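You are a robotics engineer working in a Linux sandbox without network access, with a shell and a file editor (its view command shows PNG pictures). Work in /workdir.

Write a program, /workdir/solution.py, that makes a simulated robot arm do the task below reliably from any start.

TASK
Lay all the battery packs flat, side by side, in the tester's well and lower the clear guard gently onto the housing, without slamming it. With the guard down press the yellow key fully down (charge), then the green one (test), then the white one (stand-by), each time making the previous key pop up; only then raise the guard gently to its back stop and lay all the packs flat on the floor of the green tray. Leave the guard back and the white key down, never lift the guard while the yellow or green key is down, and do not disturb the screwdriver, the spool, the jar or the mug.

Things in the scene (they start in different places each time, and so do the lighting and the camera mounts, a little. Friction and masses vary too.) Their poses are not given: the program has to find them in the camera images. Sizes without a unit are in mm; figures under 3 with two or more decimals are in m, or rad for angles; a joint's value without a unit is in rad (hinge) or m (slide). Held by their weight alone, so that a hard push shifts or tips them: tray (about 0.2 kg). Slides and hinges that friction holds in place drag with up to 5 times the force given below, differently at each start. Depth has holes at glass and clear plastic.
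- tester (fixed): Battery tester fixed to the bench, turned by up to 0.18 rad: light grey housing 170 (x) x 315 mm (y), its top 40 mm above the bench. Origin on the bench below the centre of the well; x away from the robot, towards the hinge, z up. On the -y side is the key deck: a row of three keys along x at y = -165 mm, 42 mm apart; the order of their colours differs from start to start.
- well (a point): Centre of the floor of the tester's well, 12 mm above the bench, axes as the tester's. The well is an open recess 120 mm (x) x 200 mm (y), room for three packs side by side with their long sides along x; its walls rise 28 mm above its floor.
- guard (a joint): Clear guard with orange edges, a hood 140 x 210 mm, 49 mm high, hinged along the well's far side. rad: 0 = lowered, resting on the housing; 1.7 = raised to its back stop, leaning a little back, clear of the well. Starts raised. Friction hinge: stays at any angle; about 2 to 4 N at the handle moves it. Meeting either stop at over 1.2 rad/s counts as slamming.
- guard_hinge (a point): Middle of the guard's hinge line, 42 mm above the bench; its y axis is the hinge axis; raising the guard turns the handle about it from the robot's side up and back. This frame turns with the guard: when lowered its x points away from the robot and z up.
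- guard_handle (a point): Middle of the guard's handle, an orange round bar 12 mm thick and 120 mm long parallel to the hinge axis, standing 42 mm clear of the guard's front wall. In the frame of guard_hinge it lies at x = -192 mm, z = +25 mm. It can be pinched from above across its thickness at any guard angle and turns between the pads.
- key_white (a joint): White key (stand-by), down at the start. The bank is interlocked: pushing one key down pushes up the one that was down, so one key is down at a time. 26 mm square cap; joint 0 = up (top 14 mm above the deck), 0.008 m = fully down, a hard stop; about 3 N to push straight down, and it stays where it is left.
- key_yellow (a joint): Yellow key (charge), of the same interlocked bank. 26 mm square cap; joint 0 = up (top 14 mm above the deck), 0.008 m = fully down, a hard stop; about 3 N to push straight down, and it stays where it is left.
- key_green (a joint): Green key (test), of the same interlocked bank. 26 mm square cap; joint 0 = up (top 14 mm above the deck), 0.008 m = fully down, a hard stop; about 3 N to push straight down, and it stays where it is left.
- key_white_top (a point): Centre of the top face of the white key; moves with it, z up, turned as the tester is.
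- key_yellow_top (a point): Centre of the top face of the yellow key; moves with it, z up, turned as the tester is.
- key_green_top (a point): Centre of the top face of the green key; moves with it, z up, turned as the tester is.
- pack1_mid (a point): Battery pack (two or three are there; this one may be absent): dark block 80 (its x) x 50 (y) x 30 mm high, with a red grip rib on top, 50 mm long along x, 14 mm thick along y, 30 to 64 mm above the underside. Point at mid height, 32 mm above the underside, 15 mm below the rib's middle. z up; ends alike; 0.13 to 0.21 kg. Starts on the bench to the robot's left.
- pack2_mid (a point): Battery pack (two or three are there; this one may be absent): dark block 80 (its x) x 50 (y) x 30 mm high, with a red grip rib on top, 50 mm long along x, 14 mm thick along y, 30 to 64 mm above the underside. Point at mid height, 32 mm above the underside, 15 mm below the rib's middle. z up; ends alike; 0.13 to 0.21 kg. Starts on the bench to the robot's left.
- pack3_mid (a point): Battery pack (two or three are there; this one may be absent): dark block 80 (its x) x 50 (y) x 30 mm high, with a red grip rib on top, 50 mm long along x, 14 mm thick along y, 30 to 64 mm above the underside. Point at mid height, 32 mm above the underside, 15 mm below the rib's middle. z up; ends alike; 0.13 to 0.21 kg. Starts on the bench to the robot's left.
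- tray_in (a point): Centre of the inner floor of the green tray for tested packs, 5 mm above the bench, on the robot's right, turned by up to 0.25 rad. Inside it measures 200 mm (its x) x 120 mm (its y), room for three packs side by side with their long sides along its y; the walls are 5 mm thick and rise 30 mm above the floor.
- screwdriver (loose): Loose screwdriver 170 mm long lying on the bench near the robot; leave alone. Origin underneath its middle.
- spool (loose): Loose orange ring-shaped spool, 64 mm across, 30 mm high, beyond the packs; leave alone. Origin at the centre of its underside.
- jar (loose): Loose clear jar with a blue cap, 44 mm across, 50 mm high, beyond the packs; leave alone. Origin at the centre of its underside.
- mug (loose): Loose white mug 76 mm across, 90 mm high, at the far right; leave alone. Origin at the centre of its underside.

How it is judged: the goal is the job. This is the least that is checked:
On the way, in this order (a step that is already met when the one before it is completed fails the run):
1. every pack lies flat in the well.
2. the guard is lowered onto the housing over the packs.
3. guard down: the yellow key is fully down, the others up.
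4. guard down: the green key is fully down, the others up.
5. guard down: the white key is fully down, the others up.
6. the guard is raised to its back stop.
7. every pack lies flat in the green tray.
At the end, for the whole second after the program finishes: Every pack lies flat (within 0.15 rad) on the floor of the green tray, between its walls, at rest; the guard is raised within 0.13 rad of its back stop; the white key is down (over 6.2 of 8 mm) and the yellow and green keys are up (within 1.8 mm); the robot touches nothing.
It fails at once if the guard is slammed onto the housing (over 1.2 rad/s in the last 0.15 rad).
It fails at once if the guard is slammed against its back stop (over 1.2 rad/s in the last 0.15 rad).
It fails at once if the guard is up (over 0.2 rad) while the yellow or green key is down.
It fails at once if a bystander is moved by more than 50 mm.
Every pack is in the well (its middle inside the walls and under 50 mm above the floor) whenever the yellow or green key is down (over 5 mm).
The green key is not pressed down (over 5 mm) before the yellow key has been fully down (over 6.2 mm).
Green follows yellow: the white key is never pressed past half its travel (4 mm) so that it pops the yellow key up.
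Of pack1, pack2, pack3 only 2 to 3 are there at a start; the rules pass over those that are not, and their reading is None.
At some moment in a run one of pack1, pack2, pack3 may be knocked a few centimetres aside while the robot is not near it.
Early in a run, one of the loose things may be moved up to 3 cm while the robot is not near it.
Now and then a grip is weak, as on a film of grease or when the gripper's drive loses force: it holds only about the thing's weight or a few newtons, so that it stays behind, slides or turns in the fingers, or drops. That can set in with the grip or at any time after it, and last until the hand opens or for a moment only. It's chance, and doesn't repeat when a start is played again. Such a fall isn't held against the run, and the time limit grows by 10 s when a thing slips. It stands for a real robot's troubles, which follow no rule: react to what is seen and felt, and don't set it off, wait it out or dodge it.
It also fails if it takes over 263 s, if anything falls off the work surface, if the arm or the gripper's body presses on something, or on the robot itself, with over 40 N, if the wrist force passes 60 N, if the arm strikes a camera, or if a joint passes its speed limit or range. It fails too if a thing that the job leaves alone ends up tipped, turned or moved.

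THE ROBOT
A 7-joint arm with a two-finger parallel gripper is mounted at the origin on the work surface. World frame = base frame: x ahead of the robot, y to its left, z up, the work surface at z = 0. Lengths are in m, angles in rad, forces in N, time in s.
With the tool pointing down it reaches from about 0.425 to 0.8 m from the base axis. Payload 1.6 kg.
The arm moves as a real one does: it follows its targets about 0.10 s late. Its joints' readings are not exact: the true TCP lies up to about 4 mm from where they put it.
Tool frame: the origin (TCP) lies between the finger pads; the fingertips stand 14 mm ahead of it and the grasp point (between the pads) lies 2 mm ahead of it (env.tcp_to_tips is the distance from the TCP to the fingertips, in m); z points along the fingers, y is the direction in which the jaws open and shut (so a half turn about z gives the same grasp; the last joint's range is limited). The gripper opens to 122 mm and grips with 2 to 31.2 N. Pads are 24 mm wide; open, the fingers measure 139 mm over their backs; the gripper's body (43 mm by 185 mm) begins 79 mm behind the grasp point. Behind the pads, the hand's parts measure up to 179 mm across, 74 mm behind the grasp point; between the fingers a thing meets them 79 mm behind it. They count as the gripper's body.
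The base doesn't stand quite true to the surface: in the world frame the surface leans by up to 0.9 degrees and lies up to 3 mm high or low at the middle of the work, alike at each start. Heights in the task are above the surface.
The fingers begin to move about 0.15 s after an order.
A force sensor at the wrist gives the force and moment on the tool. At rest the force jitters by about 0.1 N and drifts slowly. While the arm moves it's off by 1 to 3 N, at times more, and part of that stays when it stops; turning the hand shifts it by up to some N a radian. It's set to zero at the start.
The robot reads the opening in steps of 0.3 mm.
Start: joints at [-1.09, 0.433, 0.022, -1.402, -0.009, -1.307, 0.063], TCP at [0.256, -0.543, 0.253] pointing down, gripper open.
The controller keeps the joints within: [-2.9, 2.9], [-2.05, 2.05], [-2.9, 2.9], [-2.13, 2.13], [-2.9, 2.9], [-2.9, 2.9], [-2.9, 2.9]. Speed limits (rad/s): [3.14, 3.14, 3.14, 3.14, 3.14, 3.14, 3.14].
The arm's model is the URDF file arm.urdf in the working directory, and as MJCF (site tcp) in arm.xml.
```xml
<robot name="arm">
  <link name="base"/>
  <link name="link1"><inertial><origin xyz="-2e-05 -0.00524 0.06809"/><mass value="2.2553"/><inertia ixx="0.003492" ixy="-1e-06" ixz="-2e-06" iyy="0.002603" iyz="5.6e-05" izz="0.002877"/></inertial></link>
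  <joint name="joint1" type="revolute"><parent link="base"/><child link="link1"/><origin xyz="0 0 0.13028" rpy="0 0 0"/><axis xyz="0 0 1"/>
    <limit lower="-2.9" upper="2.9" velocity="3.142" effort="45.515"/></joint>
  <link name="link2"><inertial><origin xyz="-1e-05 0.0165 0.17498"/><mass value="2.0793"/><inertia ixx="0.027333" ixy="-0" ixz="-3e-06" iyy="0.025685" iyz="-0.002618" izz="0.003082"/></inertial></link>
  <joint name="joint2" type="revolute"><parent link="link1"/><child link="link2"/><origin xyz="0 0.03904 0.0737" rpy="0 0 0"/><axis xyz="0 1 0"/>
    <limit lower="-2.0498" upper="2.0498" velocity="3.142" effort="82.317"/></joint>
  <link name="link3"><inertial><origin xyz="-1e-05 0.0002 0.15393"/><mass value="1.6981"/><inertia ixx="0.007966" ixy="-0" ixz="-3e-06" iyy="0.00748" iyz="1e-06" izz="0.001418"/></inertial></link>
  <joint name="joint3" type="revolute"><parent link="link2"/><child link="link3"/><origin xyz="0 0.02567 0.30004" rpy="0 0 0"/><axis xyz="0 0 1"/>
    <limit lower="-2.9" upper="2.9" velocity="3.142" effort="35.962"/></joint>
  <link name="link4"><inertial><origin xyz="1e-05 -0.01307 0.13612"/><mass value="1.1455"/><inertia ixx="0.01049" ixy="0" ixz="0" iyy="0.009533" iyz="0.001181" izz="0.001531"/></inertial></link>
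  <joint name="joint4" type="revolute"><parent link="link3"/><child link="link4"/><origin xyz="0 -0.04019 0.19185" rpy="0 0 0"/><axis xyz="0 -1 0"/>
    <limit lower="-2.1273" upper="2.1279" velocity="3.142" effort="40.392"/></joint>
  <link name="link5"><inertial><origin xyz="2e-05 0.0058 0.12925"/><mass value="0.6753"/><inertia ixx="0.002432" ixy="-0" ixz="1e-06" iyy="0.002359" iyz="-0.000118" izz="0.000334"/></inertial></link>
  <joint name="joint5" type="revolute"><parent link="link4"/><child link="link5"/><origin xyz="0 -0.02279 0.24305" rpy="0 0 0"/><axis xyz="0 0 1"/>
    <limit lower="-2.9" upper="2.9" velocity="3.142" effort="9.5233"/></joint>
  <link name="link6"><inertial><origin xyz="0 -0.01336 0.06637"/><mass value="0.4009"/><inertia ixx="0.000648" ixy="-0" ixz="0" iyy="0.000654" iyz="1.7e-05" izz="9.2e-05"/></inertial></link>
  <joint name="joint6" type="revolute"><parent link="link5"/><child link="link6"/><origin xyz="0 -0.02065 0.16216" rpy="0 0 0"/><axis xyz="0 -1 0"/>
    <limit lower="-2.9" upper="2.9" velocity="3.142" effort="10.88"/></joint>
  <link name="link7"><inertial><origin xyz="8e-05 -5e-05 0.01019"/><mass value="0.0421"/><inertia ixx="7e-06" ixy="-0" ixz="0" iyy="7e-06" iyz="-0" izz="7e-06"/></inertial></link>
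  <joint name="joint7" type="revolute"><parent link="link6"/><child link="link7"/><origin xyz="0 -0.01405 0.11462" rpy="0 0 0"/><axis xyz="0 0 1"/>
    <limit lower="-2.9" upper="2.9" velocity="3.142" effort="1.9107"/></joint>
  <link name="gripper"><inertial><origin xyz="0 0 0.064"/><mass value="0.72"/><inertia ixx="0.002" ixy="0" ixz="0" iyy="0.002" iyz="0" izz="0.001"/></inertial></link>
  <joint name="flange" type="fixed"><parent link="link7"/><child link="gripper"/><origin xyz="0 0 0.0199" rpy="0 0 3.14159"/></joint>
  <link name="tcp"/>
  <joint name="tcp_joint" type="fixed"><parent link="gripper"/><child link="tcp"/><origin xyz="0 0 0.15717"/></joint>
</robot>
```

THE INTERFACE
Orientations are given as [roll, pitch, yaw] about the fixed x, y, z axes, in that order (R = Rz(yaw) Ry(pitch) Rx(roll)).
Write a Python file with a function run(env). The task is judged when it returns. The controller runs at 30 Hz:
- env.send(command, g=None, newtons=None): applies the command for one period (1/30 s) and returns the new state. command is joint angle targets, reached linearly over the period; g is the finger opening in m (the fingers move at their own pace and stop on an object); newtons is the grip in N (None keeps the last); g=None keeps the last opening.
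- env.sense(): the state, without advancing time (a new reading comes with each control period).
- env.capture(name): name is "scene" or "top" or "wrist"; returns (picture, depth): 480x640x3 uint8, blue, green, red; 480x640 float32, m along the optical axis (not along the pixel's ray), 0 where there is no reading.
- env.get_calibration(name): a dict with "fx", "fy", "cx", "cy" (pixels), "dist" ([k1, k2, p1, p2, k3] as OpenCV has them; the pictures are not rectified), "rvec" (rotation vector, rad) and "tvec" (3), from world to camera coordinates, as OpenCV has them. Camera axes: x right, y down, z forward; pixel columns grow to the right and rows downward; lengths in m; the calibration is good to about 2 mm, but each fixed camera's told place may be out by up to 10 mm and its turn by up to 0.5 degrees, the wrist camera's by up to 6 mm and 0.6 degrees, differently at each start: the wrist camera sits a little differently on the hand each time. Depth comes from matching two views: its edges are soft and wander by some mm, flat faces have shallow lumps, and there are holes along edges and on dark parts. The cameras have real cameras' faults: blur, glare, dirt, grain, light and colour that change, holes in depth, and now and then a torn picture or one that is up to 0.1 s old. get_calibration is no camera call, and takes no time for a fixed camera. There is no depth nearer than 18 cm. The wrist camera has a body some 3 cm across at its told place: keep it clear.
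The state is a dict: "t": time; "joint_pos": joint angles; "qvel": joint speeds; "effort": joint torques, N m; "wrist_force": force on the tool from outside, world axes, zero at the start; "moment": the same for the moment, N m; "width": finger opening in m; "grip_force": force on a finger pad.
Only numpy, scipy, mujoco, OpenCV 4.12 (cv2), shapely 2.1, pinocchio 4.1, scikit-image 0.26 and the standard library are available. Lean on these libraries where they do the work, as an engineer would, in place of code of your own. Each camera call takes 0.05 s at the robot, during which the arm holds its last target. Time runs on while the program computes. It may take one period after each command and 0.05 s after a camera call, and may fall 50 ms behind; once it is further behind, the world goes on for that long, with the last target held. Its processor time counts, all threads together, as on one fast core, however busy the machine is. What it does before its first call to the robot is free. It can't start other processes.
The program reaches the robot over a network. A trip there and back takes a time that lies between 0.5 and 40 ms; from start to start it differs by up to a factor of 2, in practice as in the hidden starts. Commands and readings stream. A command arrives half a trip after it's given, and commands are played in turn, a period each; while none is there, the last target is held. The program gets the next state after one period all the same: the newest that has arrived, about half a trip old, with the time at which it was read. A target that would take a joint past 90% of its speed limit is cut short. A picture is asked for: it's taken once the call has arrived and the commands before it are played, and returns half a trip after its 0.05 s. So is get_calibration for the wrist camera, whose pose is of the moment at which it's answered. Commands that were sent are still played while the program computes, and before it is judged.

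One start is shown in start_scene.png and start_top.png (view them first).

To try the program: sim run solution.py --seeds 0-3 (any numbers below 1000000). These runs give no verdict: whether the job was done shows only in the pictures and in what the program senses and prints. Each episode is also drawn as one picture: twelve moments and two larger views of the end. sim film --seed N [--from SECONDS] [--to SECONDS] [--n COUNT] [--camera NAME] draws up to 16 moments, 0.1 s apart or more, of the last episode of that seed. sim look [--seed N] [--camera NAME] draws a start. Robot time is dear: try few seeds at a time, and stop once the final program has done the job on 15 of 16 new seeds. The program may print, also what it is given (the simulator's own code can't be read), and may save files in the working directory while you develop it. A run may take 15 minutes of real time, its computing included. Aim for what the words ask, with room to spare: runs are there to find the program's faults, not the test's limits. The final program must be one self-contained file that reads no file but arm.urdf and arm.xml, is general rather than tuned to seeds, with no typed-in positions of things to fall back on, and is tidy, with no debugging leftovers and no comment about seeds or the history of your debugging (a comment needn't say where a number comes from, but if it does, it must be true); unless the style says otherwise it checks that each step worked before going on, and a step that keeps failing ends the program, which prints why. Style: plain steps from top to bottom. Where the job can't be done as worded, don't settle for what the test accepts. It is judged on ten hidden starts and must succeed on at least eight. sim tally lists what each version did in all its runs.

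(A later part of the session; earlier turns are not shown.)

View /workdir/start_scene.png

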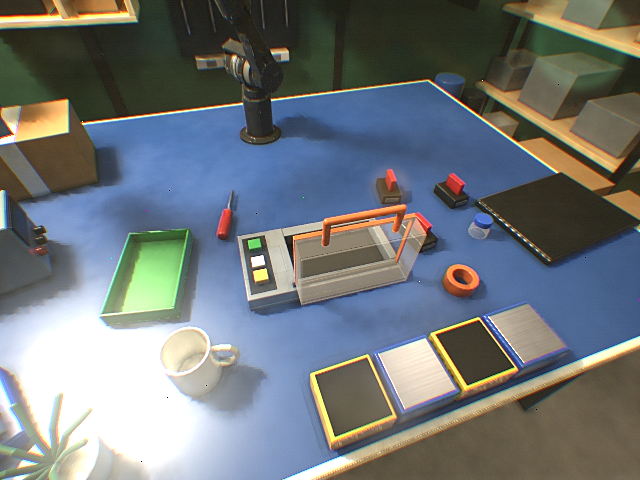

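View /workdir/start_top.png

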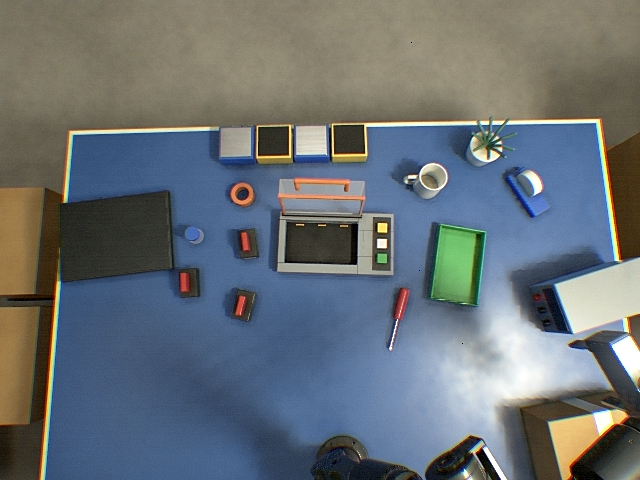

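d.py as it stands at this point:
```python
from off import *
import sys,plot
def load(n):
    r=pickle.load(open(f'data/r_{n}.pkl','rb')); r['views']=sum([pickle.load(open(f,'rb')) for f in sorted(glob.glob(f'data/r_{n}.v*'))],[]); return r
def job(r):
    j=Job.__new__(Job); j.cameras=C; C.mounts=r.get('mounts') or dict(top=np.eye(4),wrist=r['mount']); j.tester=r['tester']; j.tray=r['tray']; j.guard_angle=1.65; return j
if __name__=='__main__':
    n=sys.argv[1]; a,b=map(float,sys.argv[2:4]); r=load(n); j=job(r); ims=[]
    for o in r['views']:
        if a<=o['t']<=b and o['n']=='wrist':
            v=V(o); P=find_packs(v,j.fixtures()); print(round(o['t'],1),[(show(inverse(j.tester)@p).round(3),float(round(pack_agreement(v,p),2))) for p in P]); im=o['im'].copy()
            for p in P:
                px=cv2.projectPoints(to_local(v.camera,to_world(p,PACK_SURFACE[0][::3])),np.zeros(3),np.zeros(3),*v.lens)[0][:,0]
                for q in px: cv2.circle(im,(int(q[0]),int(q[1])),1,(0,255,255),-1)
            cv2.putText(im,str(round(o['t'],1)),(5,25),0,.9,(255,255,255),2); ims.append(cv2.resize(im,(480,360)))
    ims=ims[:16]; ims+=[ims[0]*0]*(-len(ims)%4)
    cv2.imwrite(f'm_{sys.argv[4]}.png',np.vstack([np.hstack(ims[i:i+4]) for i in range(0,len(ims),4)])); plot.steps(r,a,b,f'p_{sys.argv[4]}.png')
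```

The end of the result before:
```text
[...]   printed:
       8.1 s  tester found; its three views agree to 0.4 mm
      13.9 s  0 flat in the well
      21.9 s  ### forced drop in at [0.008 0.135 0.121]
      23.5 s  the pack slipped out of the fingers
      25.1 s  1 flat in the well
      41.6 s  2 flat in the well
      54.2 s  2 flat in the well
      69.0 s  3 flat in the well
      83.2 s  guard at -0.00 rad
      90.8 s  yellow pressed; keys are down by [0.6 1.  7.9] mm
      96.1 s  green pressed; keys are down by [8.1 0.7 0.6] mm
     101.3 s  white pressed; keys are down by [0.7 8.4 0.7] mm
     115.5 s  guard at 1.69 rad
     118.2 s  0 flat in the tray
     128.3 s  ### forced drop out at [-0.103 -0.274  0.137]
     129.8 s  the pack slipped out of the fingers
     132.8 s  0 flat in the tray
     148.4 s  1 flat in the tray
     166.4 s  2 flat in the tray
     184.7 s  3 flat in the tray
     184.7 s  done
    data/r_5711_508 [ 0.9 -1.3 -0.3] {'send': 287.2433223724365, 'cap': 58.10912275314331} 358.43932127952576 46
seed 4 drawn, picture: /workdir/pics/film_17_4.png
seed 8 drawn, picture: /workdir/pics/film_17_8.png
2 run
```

```bash
cd /workdir; python d.py 5803_419 120 152 a; echo; python d.py 5809_473 138 190 b; echo; python d.py 5720_249 146 190 c
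```

View /workdir/m_a.png

View /workdir/m_b.png

View /workdir/p_b.png

View /workdir/m_c.png

```text
123.2 []
125.9 [(array([-0.02 ,  0.028,  0.011,  0.001,  0.005,  0.056]), 0.99)]
128.3 [(array([-0.02 ,  0.027,  0.011, -0.001,  0.001,  0.046]), 1.0)]
143.0 [(array([-0.089, -0.391,  0.006,  0.011, -0.005, -1.389]), 0.95)]
145.5 []
148.2 [(array([-0.089, -0.393,  0.006,  0.017, -0.001, -1.357]), 0.68)]
151.0 []

142.0 []
144.8 [(array([-0.002,  0.001,  0.011, -0.   ,  0.001, -0.008]), 0.96), (array([-0.004,  0.062,  0.011, -0.001, -0.   ,  0.006]), 0.97)]
147.3 [(array([-0.004,  0.063,  0.011, -0.   ,  0.003,  0.003]), 1.0), (array([-0.002,  0.001,  0.01 , -0.003,  0.001,  0.006]), 1.0)]
155.4 [(array([-0.109, -0.393,  0.054,  3.094, -1.159, -1.758]), 0.95)]
157.3 [(array([-0.109, -0.392,  0.054,  3.139, -1.156, -1.812]), 0.99)]
159.2 [(array([-0.11 , -0.392,  0.054, -3.136, -1.161, -1.795]), 0.97)]
161.8 [(array([-0.005,  0.001,  0.011,  0.002,  0.001, -0.02 ]), 0.95), (array([-0.005,  0.062,  0.011,  0.007,  0.003,  0.01 ]), 0.98)]
164.2 [(array([-0.004,  0.063,  0.01 , -0.004,  0.002, -0.016]), 1.0), (array([-0.006, -0.   ,  0.01 ,  0.003,  0.001,  0.016]), 1.0)]
175.1 []
177.8 [(array([-0.004,  0.063,  0.011, -0.01 , -0.005, -0.016]), 0.98), (array([-0.003,  0.002,  0.011, -0.006,  0.004,  0.031]), 0.96)]
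180.2 [(array([-0.005,  0.063,  0.011, -0.005,  0.   , -0.01 ]), 0.99), (array([-0.004,  0.001,  0.01 , -0.   ,  0.001,  0.031]), 1.0)]

149.0 [(array([-0.076, -0.413,  0.055, -3.127, -1.154, -0.649]), 0.99)]
151.2 []
153.8 [(array([-0.001,  0.001,  0.011,  0.009,  0.003,  0.   ]), 0.98)]
156.3 [(array([-0.002,  0.001,  0.01 ,  0.001,  0.002, -0.003]), 1.0)]
170.1 [(array([-0.115, -0.4  ,  0.006,  0.002, -0.006, -1.494]), 0.98)]
171.9 [(array([-0.115, -0.4  ,  0.005,  0.002, -0.002, -1.478]), 0.98), (array([-0.063, -0.413,  0.054, -3.139, -1.159, -0.533]), 0.96)]
174.2 [(array([-0.116, -0.4  ,  0.006,  0.003, -0.006, -1.493]), 0.94)]
177.1 []
179.4 [(array([-0.116, -0.4  ,  0.006, -0.004, -0.004, -1.485]), 0.98)]
182.1 []
184.4 [(array([-0.115, -0.401,  0.006,  0.007, -0.005, -1.452]), 0.87), (array([-0.063, -0.414,  0.054, -3.112, -1.163, -0.561]), 0.93)]
186.7 [(array([-0.115, -0.401,  0.006,  0.004, -0.008, -1.474]), 0.98)]
189.5 []
```

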